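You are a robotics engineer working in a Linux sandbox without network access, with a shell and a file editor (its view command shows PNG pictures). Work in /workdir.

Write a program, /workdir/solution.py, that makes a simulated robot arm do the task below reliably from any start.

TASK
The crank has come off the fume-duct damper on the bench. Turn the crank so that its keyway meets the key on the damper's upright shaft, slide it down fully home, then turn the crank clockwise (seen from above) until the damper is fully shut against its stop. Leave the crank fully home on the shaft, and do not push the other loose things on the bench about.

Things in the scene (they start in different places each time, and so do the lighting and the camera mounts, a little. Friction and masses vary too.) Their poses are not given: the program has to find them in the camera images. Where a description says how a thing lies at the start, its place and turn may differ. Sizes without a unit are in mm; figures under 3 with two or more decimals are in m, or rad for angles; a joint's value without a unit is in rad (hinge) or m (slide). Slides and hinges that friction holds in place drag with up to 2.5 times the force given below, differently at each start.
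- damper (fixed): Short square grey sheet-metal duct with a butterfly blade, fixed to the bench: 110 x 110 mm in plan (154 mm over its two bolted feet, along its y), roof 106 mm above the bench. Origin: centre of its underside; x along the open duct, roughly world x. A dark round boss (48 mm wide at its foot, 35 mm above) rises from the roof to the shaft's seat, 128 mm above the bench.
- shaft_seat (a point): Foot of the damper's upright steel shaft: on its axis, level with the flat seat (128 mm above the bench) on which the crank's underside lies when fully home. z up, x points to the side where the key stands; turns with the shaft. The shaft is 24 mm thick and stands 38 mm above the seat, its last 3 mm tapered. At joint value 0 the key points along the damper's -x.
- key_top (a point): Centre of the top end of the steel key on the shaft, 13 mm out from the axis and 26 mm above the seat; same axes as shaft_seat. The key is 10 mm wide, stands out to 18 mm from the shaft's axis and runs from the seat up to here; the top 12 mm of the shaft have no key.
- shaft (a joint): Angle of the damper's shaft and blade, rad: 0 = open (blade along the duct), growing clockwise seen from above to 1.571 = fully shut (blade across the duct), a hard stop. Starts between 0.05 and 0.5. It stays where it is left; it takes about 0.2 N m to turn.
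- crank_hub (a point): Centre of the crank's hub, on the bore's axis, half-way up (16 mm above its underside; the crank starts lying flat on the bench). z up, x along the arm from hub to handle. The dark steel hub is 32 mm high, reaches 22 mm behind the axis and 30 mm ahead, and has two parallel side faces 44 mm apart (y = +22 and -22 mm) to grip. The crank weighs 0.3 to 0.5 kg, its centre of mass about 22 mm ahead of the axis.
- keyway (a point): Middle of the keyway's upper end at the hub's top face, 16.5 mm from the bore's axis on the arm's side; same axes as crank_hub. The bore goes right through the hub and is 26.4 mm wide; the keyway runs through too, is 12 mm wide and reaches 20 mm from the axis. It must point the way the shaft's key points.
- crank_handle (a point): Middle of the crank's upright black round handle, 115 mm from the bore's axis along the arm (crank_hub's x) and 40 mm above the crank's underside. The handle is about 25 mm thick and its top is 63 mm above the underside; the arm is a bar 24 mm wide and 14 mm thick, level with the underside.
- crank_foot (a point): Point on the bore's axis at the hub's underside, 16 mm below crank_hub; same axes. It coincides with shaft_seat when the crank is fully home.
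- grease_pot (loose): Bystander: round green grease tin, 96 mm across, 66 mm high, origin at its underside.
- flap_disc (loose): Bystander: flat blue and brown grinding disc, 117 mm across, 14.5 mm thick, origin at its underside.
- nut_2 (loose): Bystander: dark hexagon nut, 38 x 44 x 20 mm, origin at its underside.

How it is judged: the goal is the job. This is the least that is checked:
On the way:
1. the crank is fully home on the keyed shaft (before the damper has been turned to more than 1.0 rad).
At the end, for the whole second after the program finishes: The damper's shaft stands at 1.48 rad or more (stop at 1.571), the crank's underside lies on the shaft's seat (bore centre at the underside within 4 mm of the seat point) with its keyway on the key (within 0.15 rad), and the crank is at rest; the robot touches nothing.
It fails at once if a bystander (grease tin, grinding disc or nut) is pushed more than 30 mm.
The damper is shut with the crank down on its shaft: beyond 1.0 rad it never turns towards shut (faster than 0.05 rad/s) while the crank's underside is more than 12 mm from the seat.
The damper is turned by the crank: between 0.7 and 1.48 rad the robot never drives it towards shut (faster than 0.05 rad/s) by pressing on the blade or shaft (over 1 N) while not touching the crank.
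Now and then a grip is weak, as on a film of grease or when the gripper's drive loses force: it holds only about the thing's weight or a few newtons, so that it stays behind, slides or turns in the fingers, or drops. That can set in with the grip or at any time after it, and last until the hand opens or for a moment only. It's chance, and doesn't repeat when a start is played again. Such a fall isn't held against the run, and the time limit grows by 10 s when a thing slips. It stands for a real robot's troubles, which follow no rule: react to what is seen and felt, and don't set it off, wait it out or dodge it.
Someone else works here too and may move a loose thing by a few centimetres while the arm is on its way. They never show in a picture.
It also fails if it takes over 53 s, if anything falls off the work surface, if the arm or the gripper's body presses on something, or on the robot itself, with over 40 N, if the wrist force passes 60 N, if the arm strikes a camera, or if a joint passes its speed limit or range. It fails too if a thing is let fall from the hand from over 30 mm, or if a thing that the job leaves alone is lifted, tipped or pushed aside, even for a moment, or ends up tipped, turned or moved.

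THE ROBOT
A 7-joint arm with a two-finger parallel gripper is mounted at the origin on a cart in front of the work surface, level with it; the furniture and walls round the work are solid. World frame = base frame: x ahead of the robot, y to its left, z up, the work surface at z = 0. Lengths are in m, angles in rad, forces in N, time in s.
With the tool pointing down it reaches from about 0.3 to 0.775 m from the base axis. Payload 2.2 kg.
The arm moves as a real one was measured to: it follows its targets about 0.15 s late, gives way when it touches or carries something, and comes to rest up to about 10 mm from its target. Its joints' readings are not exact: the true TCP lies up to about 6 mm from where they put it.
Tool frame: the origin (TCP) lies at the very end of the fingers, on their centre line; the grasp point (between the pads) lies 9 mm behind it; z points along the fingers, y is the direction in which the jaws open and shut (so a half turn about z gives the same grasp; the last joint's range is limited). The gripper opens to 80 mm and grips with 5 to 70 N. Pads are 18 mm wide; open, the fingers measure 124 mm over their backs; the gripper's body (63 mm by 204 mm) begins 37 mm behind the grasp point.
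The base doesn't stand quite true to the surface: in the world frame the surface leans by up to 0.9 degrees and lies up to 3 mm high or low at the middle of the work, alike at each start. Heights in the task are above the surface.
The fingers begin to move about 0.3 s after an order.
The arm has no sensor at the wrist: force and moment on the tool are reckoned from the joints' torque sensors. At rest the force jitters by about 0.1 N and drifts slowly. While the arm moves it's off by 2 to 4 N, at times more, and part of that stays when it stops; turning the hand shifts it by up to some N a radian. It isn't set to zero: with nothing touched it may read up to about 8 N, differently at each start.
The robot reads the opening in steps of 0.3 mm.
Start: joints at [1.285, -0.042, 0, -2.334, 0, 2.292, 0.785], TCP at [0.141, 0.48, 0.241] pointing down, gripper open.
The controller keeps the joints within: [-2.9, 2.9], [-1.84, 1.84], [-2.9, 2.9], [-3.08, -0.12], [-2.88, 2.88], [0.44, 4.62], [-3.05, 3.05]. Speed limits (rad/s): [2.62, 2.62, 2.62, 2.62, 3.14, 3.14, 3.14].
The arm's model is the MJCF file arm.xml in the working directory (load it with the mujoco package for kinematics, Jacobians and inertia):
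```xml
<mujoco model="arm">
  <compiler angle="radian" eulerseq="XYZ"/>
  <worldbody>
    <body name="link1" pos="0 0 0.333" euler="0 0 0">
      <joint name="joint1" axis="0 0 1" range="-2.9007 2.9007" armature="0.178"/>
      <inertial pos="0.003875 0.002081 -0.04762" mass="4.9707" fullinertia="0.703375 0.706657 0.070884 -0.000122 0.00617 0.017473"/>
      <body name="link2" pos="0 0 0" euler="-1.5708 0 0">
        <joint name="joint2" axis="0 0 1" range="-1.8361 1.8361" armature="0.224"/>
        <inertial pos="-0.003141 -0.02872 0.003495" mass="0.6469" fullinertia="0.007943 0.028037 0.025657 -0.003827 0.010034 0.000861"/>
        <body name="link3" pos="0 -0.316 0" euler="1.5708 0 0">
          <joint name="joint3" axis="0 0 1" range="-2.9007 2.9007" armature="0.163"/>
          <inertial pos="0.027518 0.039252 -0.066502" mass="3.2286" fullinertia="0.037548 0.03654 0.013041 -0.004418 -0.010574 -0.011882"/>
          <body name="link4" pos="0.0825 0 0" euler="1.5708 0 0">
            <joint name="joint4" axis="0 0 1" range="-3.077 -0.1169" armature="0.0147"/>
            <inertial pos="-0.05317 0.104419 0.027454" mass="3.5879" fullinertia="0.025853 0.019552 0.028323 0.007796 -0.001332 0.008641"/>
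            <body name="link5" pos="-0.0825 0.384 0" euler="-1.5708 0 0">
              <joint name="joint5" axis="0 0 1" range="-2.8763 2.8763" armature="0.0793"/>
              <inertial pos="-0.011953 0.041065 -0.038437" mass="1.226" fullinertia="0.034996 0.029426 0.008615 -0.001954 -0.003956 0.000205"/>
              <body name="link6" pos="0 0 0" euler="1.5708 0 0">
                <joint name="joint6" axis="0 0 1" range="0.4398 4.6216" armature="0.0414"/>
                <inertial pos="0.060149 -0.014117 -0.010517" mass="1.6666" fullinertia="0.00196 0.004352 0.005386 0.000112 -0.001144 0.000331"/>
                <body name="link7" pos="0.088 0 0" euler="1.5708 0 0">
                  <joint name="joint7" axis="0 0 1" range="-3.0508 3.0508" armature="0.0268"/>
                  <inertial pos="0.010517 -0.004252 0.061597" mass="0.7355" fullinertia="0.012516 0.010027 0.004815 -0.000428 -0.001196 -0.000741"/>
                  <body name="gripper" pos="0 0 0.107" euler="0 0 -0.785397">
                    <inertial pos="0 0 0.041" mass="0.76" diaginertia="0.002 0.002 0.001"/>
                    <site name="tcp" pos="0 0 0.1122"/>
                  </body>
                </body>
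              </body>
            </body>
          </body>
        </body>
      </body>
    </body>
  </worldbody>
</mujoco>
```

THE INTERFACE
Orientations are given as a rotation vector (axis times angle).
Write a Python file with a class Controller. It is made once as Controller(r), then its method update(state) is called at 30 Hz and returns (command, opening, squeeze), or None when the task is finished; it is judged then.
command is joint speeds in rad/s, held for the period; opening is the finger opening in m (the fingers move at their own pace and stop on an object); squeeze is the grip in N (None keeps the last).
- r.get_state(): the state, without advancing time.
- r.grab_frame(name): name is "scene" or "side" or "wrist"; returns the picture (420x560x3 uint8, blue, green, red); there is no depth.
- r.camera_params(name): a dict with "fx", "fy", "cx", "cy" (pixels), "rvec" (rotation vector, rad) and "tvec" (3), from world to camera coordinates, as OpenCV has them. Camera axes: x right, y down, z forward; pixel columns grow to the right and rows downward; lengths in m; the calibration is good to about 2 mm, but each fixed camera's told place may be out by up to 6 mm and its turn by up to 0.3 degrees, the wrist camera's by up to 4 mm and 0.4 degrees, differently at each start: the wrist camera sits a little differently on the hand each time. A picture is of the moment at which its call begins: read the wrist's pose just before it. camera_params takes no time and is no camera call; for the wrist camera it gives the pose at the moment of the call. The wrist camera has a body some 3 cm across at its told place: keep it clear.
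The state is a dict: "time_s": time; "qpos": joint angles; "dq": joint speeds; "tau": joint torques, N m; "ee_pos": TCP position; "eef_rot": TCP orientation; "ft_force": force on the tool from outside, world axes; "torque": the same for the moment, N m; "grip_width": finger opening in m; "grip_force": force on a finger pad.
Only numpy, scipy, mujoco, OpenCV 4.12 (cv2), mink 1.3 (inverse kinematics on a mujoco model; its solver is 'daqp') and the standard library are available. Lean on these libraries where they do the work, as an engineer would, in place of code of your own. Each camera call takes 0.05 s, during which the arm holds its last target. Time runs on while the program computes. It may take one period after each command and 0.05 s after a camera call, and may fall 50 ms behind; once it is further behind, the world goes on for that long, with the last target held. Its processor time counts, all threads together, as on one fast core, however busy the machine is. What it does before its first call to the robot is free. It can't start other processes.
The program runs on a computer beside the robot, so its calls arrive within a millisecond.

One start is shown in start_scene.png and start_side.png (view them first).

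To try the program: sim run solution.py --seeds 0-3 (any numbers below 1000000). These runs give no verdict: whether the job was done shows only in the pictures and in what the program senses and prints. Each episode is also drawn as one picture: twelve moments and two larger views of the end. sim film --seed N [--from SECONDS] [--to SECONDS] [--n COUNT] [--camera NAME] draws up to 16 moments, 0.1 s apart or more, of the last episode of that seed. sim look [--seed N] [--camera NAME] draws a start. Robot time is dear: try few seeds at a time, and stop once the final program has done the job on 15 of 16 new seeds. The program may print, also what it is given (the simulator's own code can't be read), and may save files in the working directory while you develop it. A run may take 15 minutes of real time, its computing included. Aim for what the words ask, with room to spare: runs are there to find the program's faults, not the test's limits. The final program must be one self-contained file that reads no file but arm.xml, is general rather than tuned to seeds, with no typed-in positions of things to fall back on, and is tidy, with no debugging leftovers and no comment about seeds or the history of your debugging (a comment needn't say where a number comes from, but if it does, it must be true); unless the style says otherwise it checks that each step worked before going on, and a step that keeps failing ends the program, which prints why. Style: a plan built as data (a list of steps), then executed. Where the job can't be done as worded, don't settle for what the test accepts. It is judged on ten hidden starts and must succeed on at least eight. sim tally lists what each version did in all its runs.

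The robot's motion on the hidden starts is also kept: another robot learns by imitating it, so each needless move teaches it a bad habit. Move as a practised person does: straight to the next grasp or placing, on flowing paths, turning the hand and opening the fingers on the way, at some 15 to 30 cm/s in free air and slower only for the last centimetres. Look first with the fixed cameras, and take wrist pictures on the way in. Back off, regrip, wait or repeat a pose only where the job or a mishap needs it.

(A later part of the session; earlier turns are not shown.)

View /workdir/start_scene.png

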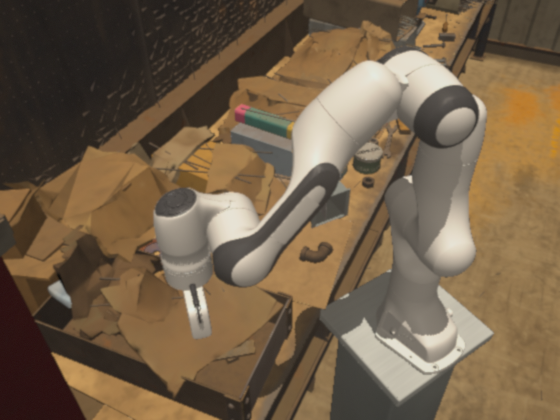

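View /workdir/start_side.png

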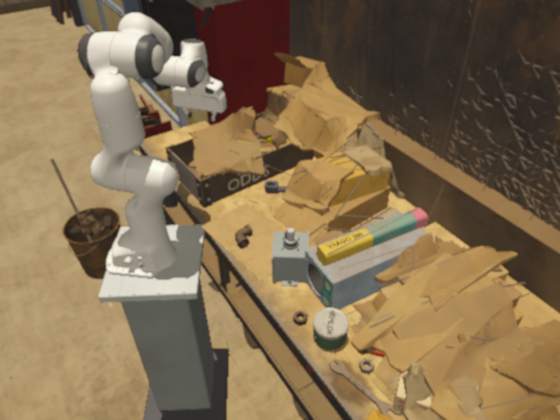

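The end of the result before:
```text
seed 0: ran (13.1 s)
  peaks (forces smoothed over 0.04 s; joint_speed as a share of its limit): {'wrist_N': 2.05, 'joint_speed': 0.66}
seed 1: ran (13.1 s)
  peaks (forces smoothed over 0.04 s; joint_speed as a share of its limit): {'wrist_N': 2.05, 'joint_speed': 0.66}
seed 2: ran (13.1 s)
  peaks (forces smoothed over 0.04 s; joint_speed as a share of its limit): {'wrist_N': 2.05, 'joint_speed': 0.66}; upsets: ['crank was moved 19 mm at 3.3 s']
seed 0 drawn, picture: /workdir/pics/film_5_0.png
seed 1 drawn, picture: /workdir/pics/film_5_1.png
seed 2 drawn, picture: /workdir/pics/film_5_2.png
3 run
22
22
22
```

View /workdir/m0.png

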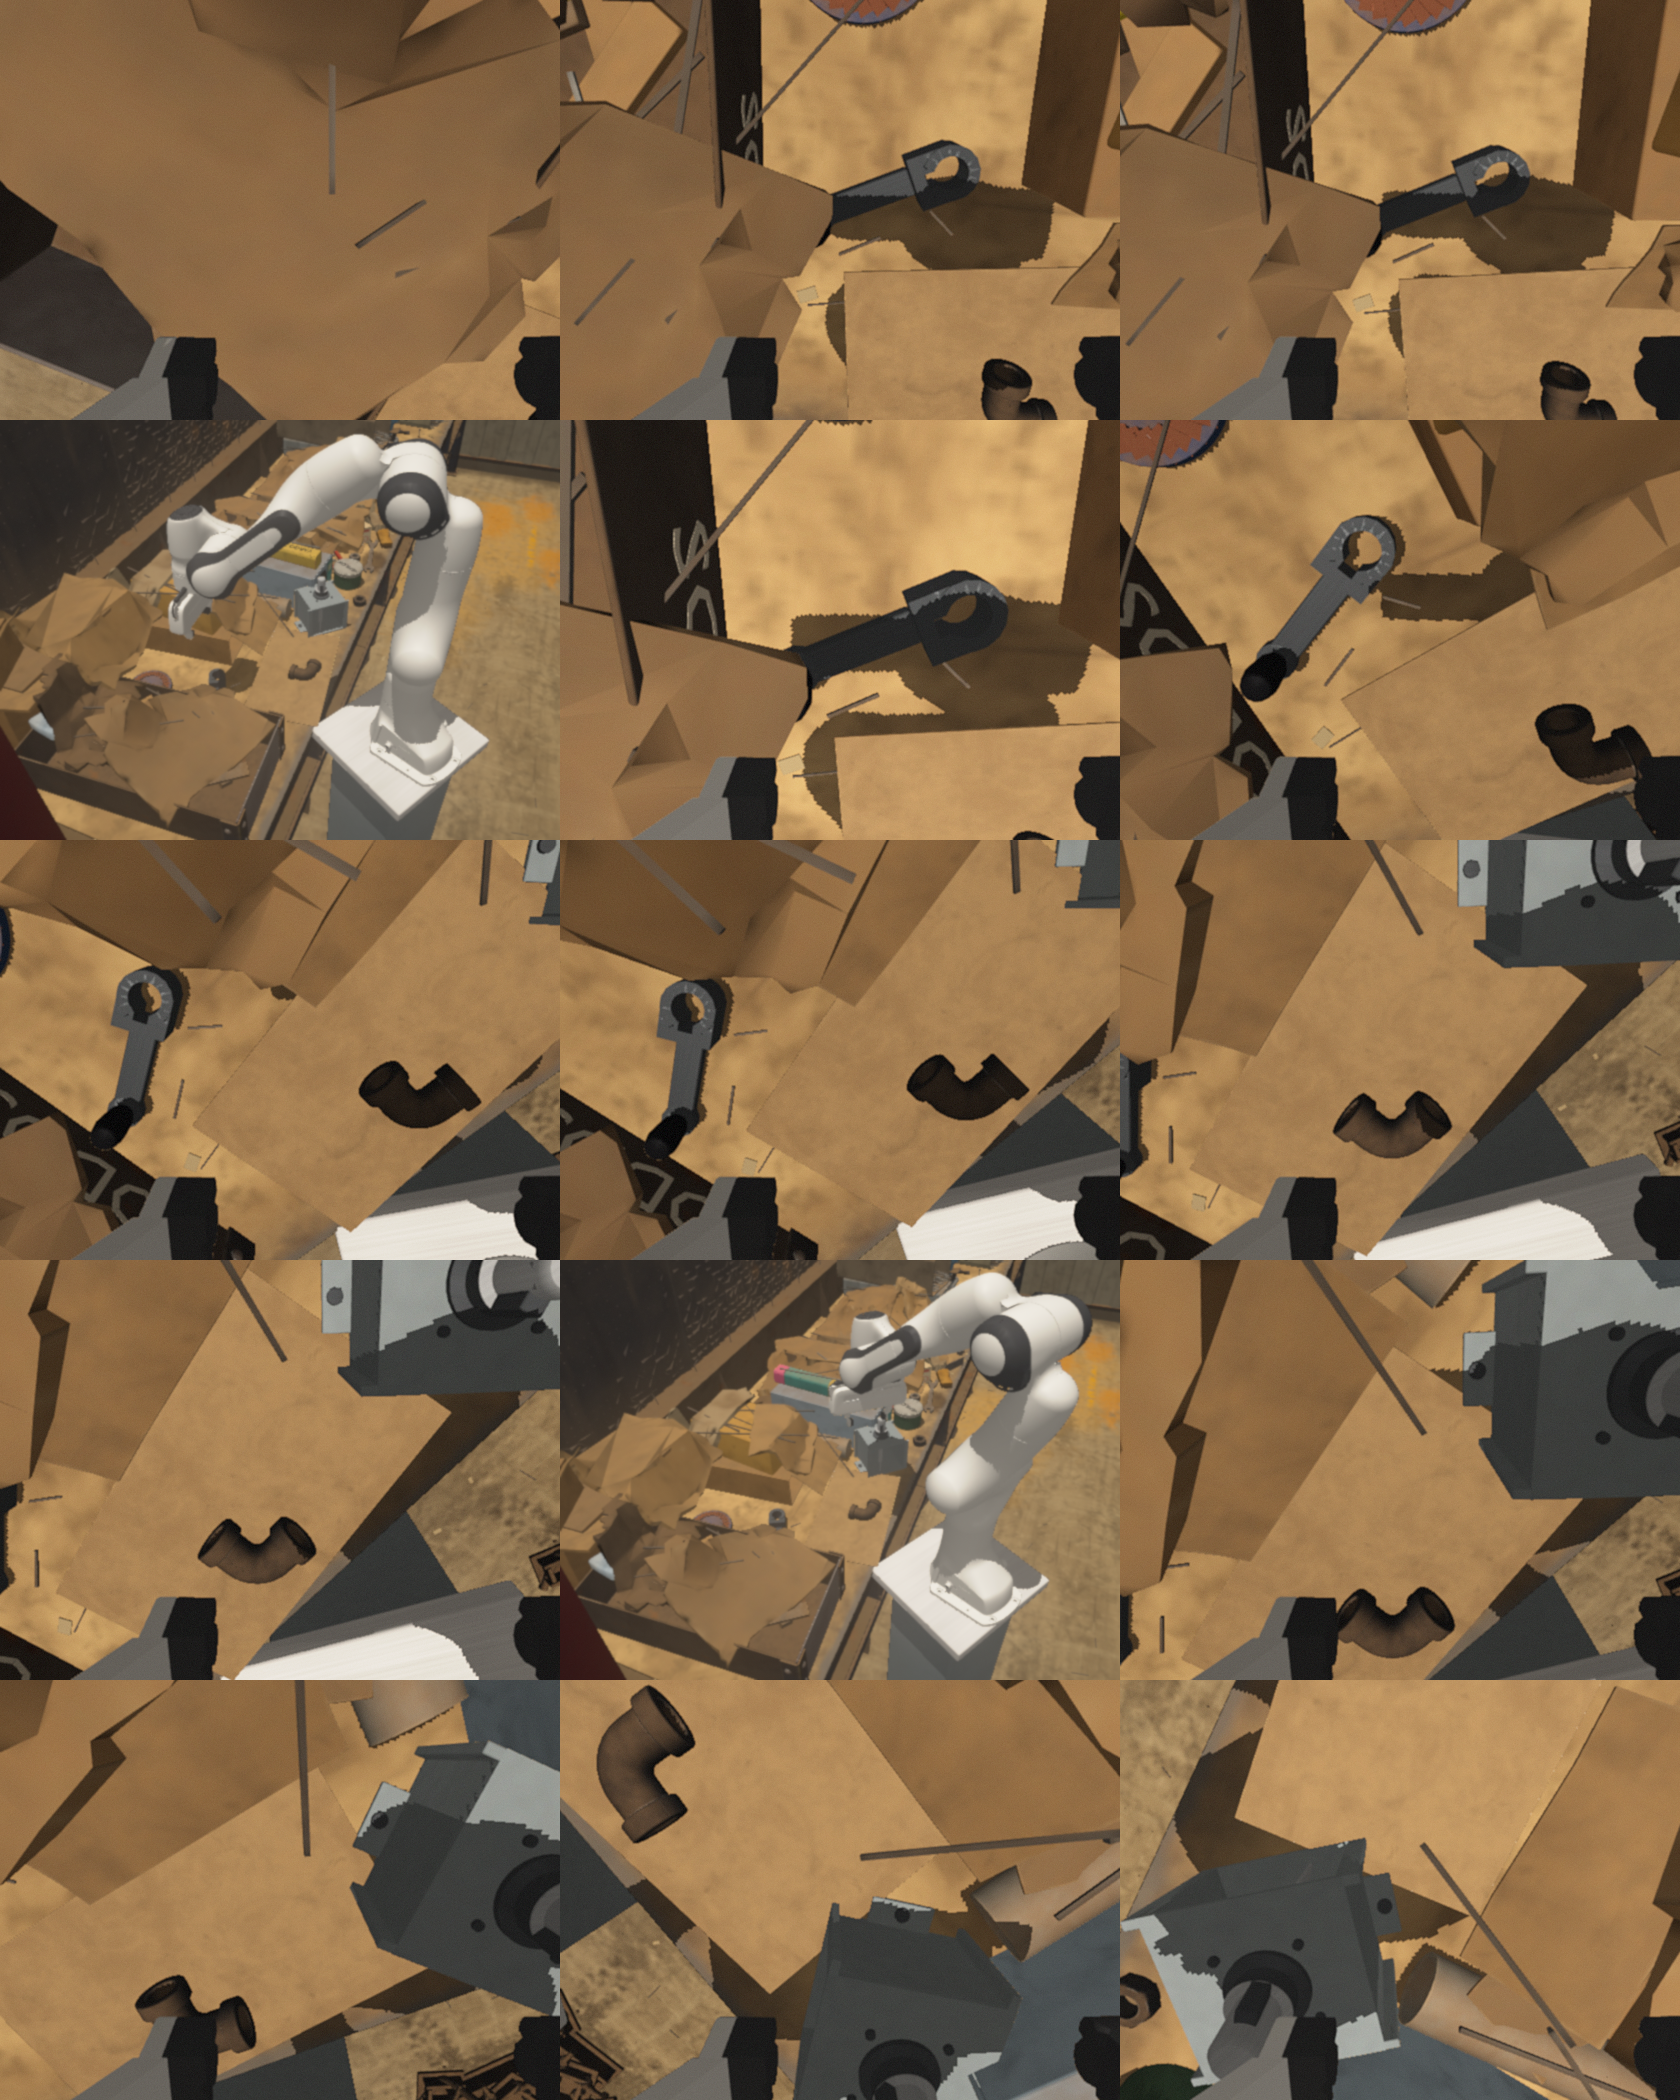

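```bash
cd /workdir; python -c "
import cv2,numpy as np,pickle,glob
np.set_printoptions(precision=4,suppress=True,linewidth=200)
f=sorted(glob.glob('d/p1*'))[0]
log,fr=pickle.load(open(f,'rb'))
for st,p,q in log[::5]: print('%.3f'%st['time_s'],p,st['ee_pos'],st['qpos']-q,st['ft_force'].round(1))
"; python -c "import matplotlib"
```

View /workdir/pics/film_5_0.png

```text
0.000 [0.1411 0.4788 0.2408 1.2841] [0.1408 0.479  0.2408] [ 0.0006  0.001   0.0001  0.0015  0.     -0.0019 -0.0001] [ 1.4  1.1 -1.8]
0.267 [0.1519 0.4714 0.2412 1.2556] [0.1408 0.479  0.2408] [ 0.0257  0.0127  0.0001  0.0142 -0.     -0.003  -0.0035] [ 1.1  0.9 -1.5]
0.433 [0.1754 0.4551 0.242  1.1936] [0.1494 0.4751 0.2394] [ 0.0658  0.035  -0.0027  0.035   0.     -0.0046 -0.0095] [-0.7  1.7 -2.8]
0.650 [0.208  0.4326 0.2432 1.1074] [0.1809 0.4585 0.2372] [ 0.083   0.0512 -0.0107  0.0451  0.     -0.0049 -0.0153] [ 1.6  2.2 -1.4]
0.817 [0.2462 0.4062 0.2446 1.0064] [0.2083 0.4401 0.2385] [ 0.1159  0.0488 -0.0134  0.0413  0.     -0.0033 -0.0195] [ 0.8  2.7 -1.6]
1.033 [0.2865 0.3784 0.246  0.8998] [0.2606 0.4033 0.2413] [ 0.0949  0.027  -0.0208  0.019   0.      0.0005 -0.0228] [ 4.9 -0.2 -1.6]
1.200 [0.3255 0.3515 0.2474 0.7969] [0.2886 0.3823 0.2426] [ 0.1208  0.0099 -0.0209 -0.0011  0.      0.0059 -0.0268] [ 3.3  2.2 -2.7]
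1.367 [0.3595 0.328  0.2486 0.707 ] [0.3251 0.3526 0.2434] [ 0.1073 -0.0102 -0.0213 -0.0259 -0.      0.0122 -0.0326] [ 3.6  1.4 -3.6]
1.583 [0.3851 0.3103 0.2495 0.6395] [0.3614 0.3226 0.2484] [ 0.0714 -0.0311 -0.0215 -0.0413  0.      0.0183 -0.0375] [ 5.1  0.3 -2.3]
1.750 [0.3987 0.3009 0.25   0.6035] [0.3811 0.3079 0.2509] [ 0.054  -0.0359 -0.0215 -0.043   0.      0.0221 -0.0331] [ 5.   0.2 -3.5]
1.967 [0.4  0.3  0.25 0.6 ] [0.3997 0.2958 0.25  ] [ 0.0148 -0.0152 -0.0215 -0.0221  0.      0.0225 -0.0281] [ 6.3 -0.3 -2.6]
2.133 [0.4  0.3  0.25 0.6 ] [0.3996 0.2981 0.249 ] [ 0.0139 -0.0094 -0.0167 -0.0177  0.      0.0225 -0.0185] [ 4.8 -0.  -4.1]
2.300 [0.4  0.3  0.25 0.6 ] [0.399  0.2991 0.2491] [ 0.014  -0.0094 -0.0144 -0.0174  0.      0.0225 -0.0152] [ 4.2  0.  -3.3]
2.467 [0.4  0.3  0.25 0.6 ] [0.3991 0.2991 0.2492] [ 0.0139 -0.0094 -0.0145 -0.0173  0.      0.0225 -0.0149] [ 4.4 -0.1 -3.4]
2.733 [0.4   0.3   0.241 0.6  ] [0.399  0.2991 0.2491] [ 0.0139 -0.0231 -0.0144 -0.0077  0.     -0.0008 -0.0148] [ 4.4 -0.2 -3.4]
2.900 [0.4    0.3    0.2199 0.6   ] [0.3983 0.2985 0.2447] [ 0.0139 -0.0494 -0.0145  0.0119  0.     -0.0557 -0.0148] [ 5.9 -0.8 -1.2]
3.067 [0.4    0.3    0.1953 0.6   ] [0.3957 0.2965 0.2255] [ 0.014  -0.0609 -0.0145  0.0205  0.     -0.0997 -0.0146] [ 6.7 -1.2 -2. ]
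3.233 [0.4    0.3    0.1759 0.6   ] [0.3956 0.2963 0.1984] [ 0.0139 -0.0487 -0.0145  0.0146  0.     -0.0888 -0.0146] [ 5.5 -1.3 -2.4]
3.400 [0.4  0.3  0.17 0.6 ] [0.3964 0.2968 0.1767] [ 0.0139 -0.0158 -0.0144  0.008  -0.     -0.0505 -0.0146] [ 3.8 -0.7 -2.6]
3.567 [0.4  0.3  0.17 0.6 ] [0.3975 0.2976 0.1686] [ 0.0139  0.0035 -0.0144  0.0072  0.     -0.0285 -0.0146] [ 4.  -0.1 -2.9]
3.733 [0.4  0.3  0.17 0.6 ] [0.398  0.2979 0.1688] [ 0.0139  0.0036 -0.0145  0.0072  0.     -0.0258 -0.0146] [ 4.4 -0.7 -3.2]
3.900 [0.4  0.3  0.17 0.6 ] [0.398  0.2979 0.1688] [ 0.0139  0.0036 -0.0145  0.0072 -0.     -0.0255 -0.0145] [ 4.3 -1.  -3.2]
4.117 [0.3997 0.2977 0.1711 0.5885] [0.398  0.2979 0.1688] [ 0.0173  0.01   -0.0144  0.0121 -0.     -0.024  -0.0226] [ 4.2 -0.8 -3.1]
4.283 [0.3983 0.285  0.1775 0.5248] [0.3987 0.2971 0.1688] [ 0.0342  0.0452 -0.0144  0.0382  0.     -0.0149 -0.0605] [ 4.8 -0.5 -3.5]
4.450 [0.396  0.2636 0.1882 0.4181] [0.4025 0.2892 0.1708] [ 0.0504  0.0949 -0.0145  0.0725  0.      0.003  -0.1015] [ 5.8 -0.8 -3.5]
4.667 [0.393  0.2366 0.2017 0.2832] [0.405  0.2645 0.1828] [ 0.0511  0.1075 -0.0144  0.0732  0.      0.0298 -0.1199] [ 5.6 -1.3 -3.5]
4.833 [0.3897 0.207  0.2165 0.135 ] [0.402  0.2436 0.1942] [ 0.0708  0.1261 -0.0145  0.0765  0.      0.0477 -0.1422] [ 6.3 -1.6 -3. ]
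5.000 [ 0.3864  0.1777  0.2312 -0.0117] [0.3999 0.2136 0.2091] [ 0.0736  0.127  -0.0144  0.0702 -0.      0.0531 -0.146 ] [ 5.9 -3.4 -3.5]
5.217 [ 0.3835  0.1516  0.2442 -0.1421] [0.3952 0.176  0.2293] [ 0.056   0.0906 -0.0145  0.0465  0.      0.0425 -0.1186] [ 7.4 -5.6 -1. ]
5.383 [ 0.3813  0.1317  0.2541 -0.2414] [0.3909 0.1567 0.2392] [ 0.0617  0.0834 -0.0144  0.0361  0.      0.0457 -0.1029] [ 7.  -4.2 -1.8]
5.550 [ 0.3801  0.121   0.2595 -0.2948] [0.3891 0.1355 0.2493] [ 0.0397  0.0607 -0.0144  0.0268  0.      0.032  -0.0743] [ 7.  -5.3 -1.7]
5.767 [ 0.38    0.1161  0.2594 -0.3   ] [0.386  0.1217 0.2572] [ 0.0215  0.0272 -0.0145  0.0177  0.      0.0108 -0.0226] [ 6.4 -6.6 -2.1]
5.933 [ 0.38    0.0954  0.2565 -0.3   ] [0.3844 0.1193 0.2564] [ 0.0674  0.036  -0.0144  0.0318  0.      0.0035  0.0369] [ 7.  -6.  -2.8]
6.150 [ 0.38    0.0639  0.252  -0.3   ] [0.3848 0.0955 0.2513] [ 0.089   0.0451 -0.0144  0.0408  0.     -0.0076  0.0879] [ 7.6 -6.3 -2.1]
6.317 [ 0.38    0.0293  0.247  -0.3   ] [0.3843 0.0697 0.2483] [ 0.1148  0.0402 -0.0144  0.0431  0.0001 -0.0211  0.1196] [ 6.3 -5.8 -1.7]
6.533 [ 0.38   -0.0007  0.2428 -0.3   ] [0.382  0.025  0.2433] [ 0.0795  0.0252 -0.0148  0.0306  0.0001 -0.0342  0.089 ] [ 6.6 -8.9 -3.2]
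6.700 [ 0.38   -0.0182  0.2403 -0.3   ] [0.3805 0.0029 0.2409] [ 0.0678  0.0179 -0.0148  0.0257  0.     -0.0405  0.075 ] [ 7.6 -6.  -3.1]
6.917 [ 0.38 -0.02  0.24 -0.3 ] [ 0.3793 -0.0194  0.239 ] [ 0.0139  0.0171 -0.0148  0.0195 -0.     -0.0331  0.0197] [ 6.2 -7.4 -1.7]
7.083 [ 0.38 -0.02  0.24 -0.3 ] [ 0.3794 -0.0197  0.2389] [ 0.0112  0.0171 -0.0127  0.0191  0.     -0.0317  0.0152] [ 6.1 -6.9 -2.5]
7.250 [ 0.38 -0.02  0.24 -0.3 ] [ 0.3795 -0.019   0.2389] [ 0.0112  0.0171 -0.0104  0.0191 -0.     -0.0316  0.0152] [ 6.4 -6.3 -2.4]
7.417 [ 0.38 -0.02  0.24 -0.3 ] [ 0.3794 -0.019   0.2389] [ 0.0112  0.0171 -0.0104  0.0191  0.     -0.0316  0.0152] [ 6.3 -6.4 -2.5]
7.683 [ 0.3894 -0.02    0.2343 -0.3   ] [ 0.3795 -0.019   0.239 ] [ 0.0099 -0.0255 -0.0104 -0.0016  0.     -0.0531  0.0139] [ 6.5 -6.4 -2.4]
7.850 [ 0.4091 -0.02    0.2225 -0.3   ] [ 0.3833 -0.0192  0.2383] [ 0.0075 -0.1065 -0.0103 -0.0478  0.     -0.0742  0.0115] [ 6.8 -7.1 -1.3]
8.017 [ 0.4263 -0.02    0.2122 -0.3   ] [ 0.3961 -0.0194  0.2296] [ 0.0055 -0.1285 -0.0087 -0.074   0.     -0.0552  0.0095] [ 6.2 -7.  -1.5]
8.183 [ 0.43 -0.02  0.21 -0.3 ] [ 0.4149 -0.0199  0.217 ] [ 0.0051 -0.058  -0.0072 -0.038  -0.     -0.0235  0.0091] [ 6.9 -7.7 -2.2]
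8.350 [ 0.43 -0.02  0.21 -0.3 ] [ 0.425  -0.0203  0.2083] [ 0.0051 -0.0035 -0.0069 -0.0047  0.     -0.0151  0.0091] [ 6.7 -8.3 -2.3]
8.517 [ 0.43 -0.02  0.21 -0.3 ] [ 0.4269 -0.0204  0.2083] [ 0.0051  0.0022 -0.0069  0.0012  0.     -0.0151  0.0091] [ 6.4 -7.5 -2. ]
8.683 [ 0.43 -0.02  0.21 -0.3 ] [ 0.4271 -0.0204  0.2084] [ 0.0051  0.0022 -0.0067  0.0016  0.     -0.0151  0.0091] [ 6.3 -7.2 -2.3]
8.900 [ 0.4301 -0.02    0.2101 -0.2672] [ 0.4271 -0.0204  0.2084] [ 0.0051  0.0021 -0.0067  0.0011 -0.     -0.0148  0.0419] [ 6.2 -7.1 -2.4]
9.067 [ 0.4305 -0.02    0.2105 -0.1428] [ 0.4271 -0.0201  0.2084] [ 0.005   0.0018 -0.0062 -0.0005  0.     -0.0135  0.1461] [ 5.3 -8.4 -2.3]
9.233 [ 0.4312 -0.02    0.2112  0.0593] [ 0.4275 -0.0201  0.2087] [ 0.005   0.0012 -0.006  -0.0022  0.     -0.0114  0.2524] [ 5.7 -6.5 -2.4]
9.400 [ 0.432  -0.02    0.212   0.3228] [ 0.4283 -0.0201  0.2095] [ 0.0049  0.0005 -0.006  -0.0038  0.     -0.0087  0.3418] [ 5.6 -5.8 -3. ]
9.617 [ 0.433  -0.02    0.213   0.6316] [ 0.4297 -0.0202  0.2107] [ 0.0048 -0.0003 -0.006  -0.0047 -0.     -0.0055  0.3381] [ 6.8 -3.5 -2.6]
9.783 [ 0.4341 -0.02    0.2141  0.9696] [ 0.4306 -0.0202  0.2116] [ 0.0046 -0.0013 -0.0059 -0.0071  0.     -0.0021  0.4403] [ 4.9 -2.4 -2.6]
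9.950 [ 0.4352 -0.02    0.2152  1.3204] [ 0.4319 -0.0203  0.2128] [ 0.0045 -0.0023 -0.0059 -0.0087  0.      0.0015  0.4785] [ 3.6 -0.5 -2.7]
10.117 [ 0.4363 -0.02    0.2163  1.6681] [ 0.4334 -0.0204  0.2141] [ 0.0044 -0.0033 -0.0059 -0.0101  0.      0.0051  0.4858] [ 2.7  1.8 -3.5]
10.283 [ 0.4374 -0.02    0.2174  1.9963] [ 0.4347 -0.0204  0.2153] [ 0.0043 -0.0042 -0.0059 -0.0114  0.      0.0084  0.4693] [-0.8  1.3 -2.6]
10.500 [ 0.4384 -0.02    0.2184  2.2889] [ 0.436  -0.0205  0.2165] [ 0.0042 -0.0051 -0.0059 -0.0123  0.      0.0114  0.3883] [-4.5  1.  -2.2]
10.667 [ 0.4391 -0.02    0.2191  2.5298] [ 0.4369 -0.0205  0.2174] [ 0.0041 -0.0058 -0.0059 -0.0133  0.      0.0138  0.3548] [-4.6 -0.2 -1.8]
10.833 [ 0.4397 -0.02    0.2197  2.7028] [ 0.4379 -0.0206  0.2183] [ 0.0041 -0.0063 -0.0059 -0.0135 -0.      0.0156  0.2767] [-6.8 -1.  -2. ]
11.000 [ 0.44   -0.02    0.22    2.7916] [ 0.4385 -0.0206  0.2188] [ 0.004  -0.0066 -0.0059 -0.0133  0.      0.0165  0.1717] [-7.1 -2.3 -3.9]
11.217 [ 0.44 -0.02  0.22  2.8 ] [ 0.4388 -0.0206  0.2191] [ 0.004  -0.0066 -0.0059 -0.0127  0.      0.0166  0.0462] [-8.8 -3.7 -4.1]
11.383 [ 0.44 -0.02  0.22  2.8 ] [ 0.4388 -0.0205  0.2191] [ 0.0041 -0.0066 -0.0058 -0.0127 -0.      0.0166  0.0214] [-9.4 -3.7 -3.2]
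11.550 [ 0.44 -0.02  0.22  2.8 ] [ 0.4388 -0.0205  0.2192] [ 0.004  -0.0066 -0.0055 -0.0127  0.      0.0166  0.0161] [-8.6 -3.4 -3.5]
11.717 [ 0.44 -0.02  0.22  2.8 ] [ 0.4388 -0.0204  0.2192] [ 0.0041 -0.0066 -0.0055 -0.0127  0.      0.0166  0.0149] [-8.6 -3.6 -3.4]
Traceback (most recent call last):
  File "<string>", line 1, in <module>
    import matplotlib
ModuleNotFoundError: No module named 'matplotlib'
```

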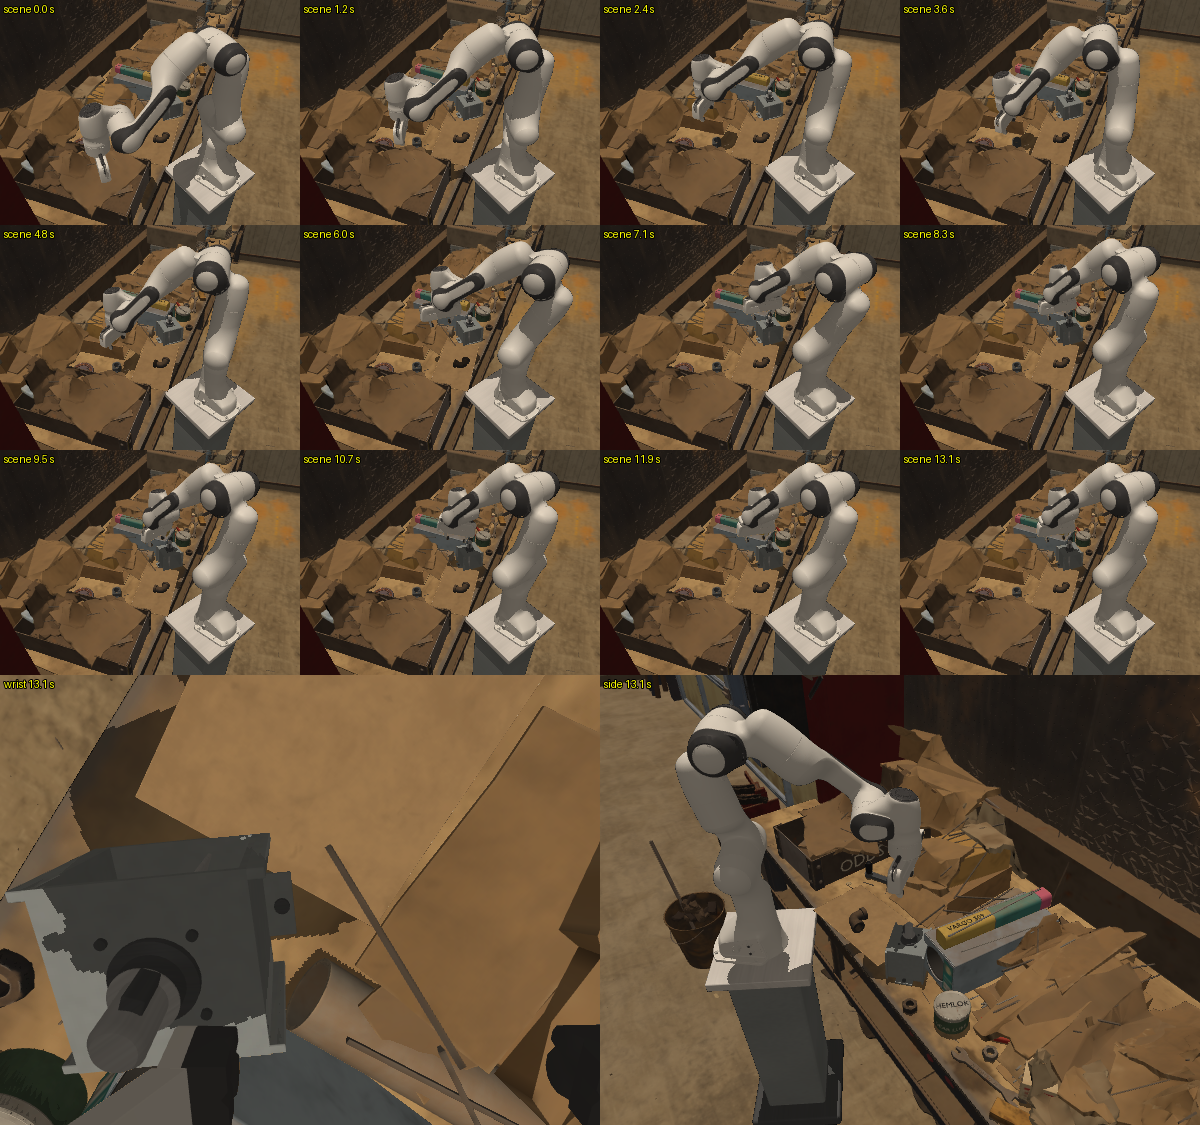

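View /workdir/m1.png

View /workdir/m2.png

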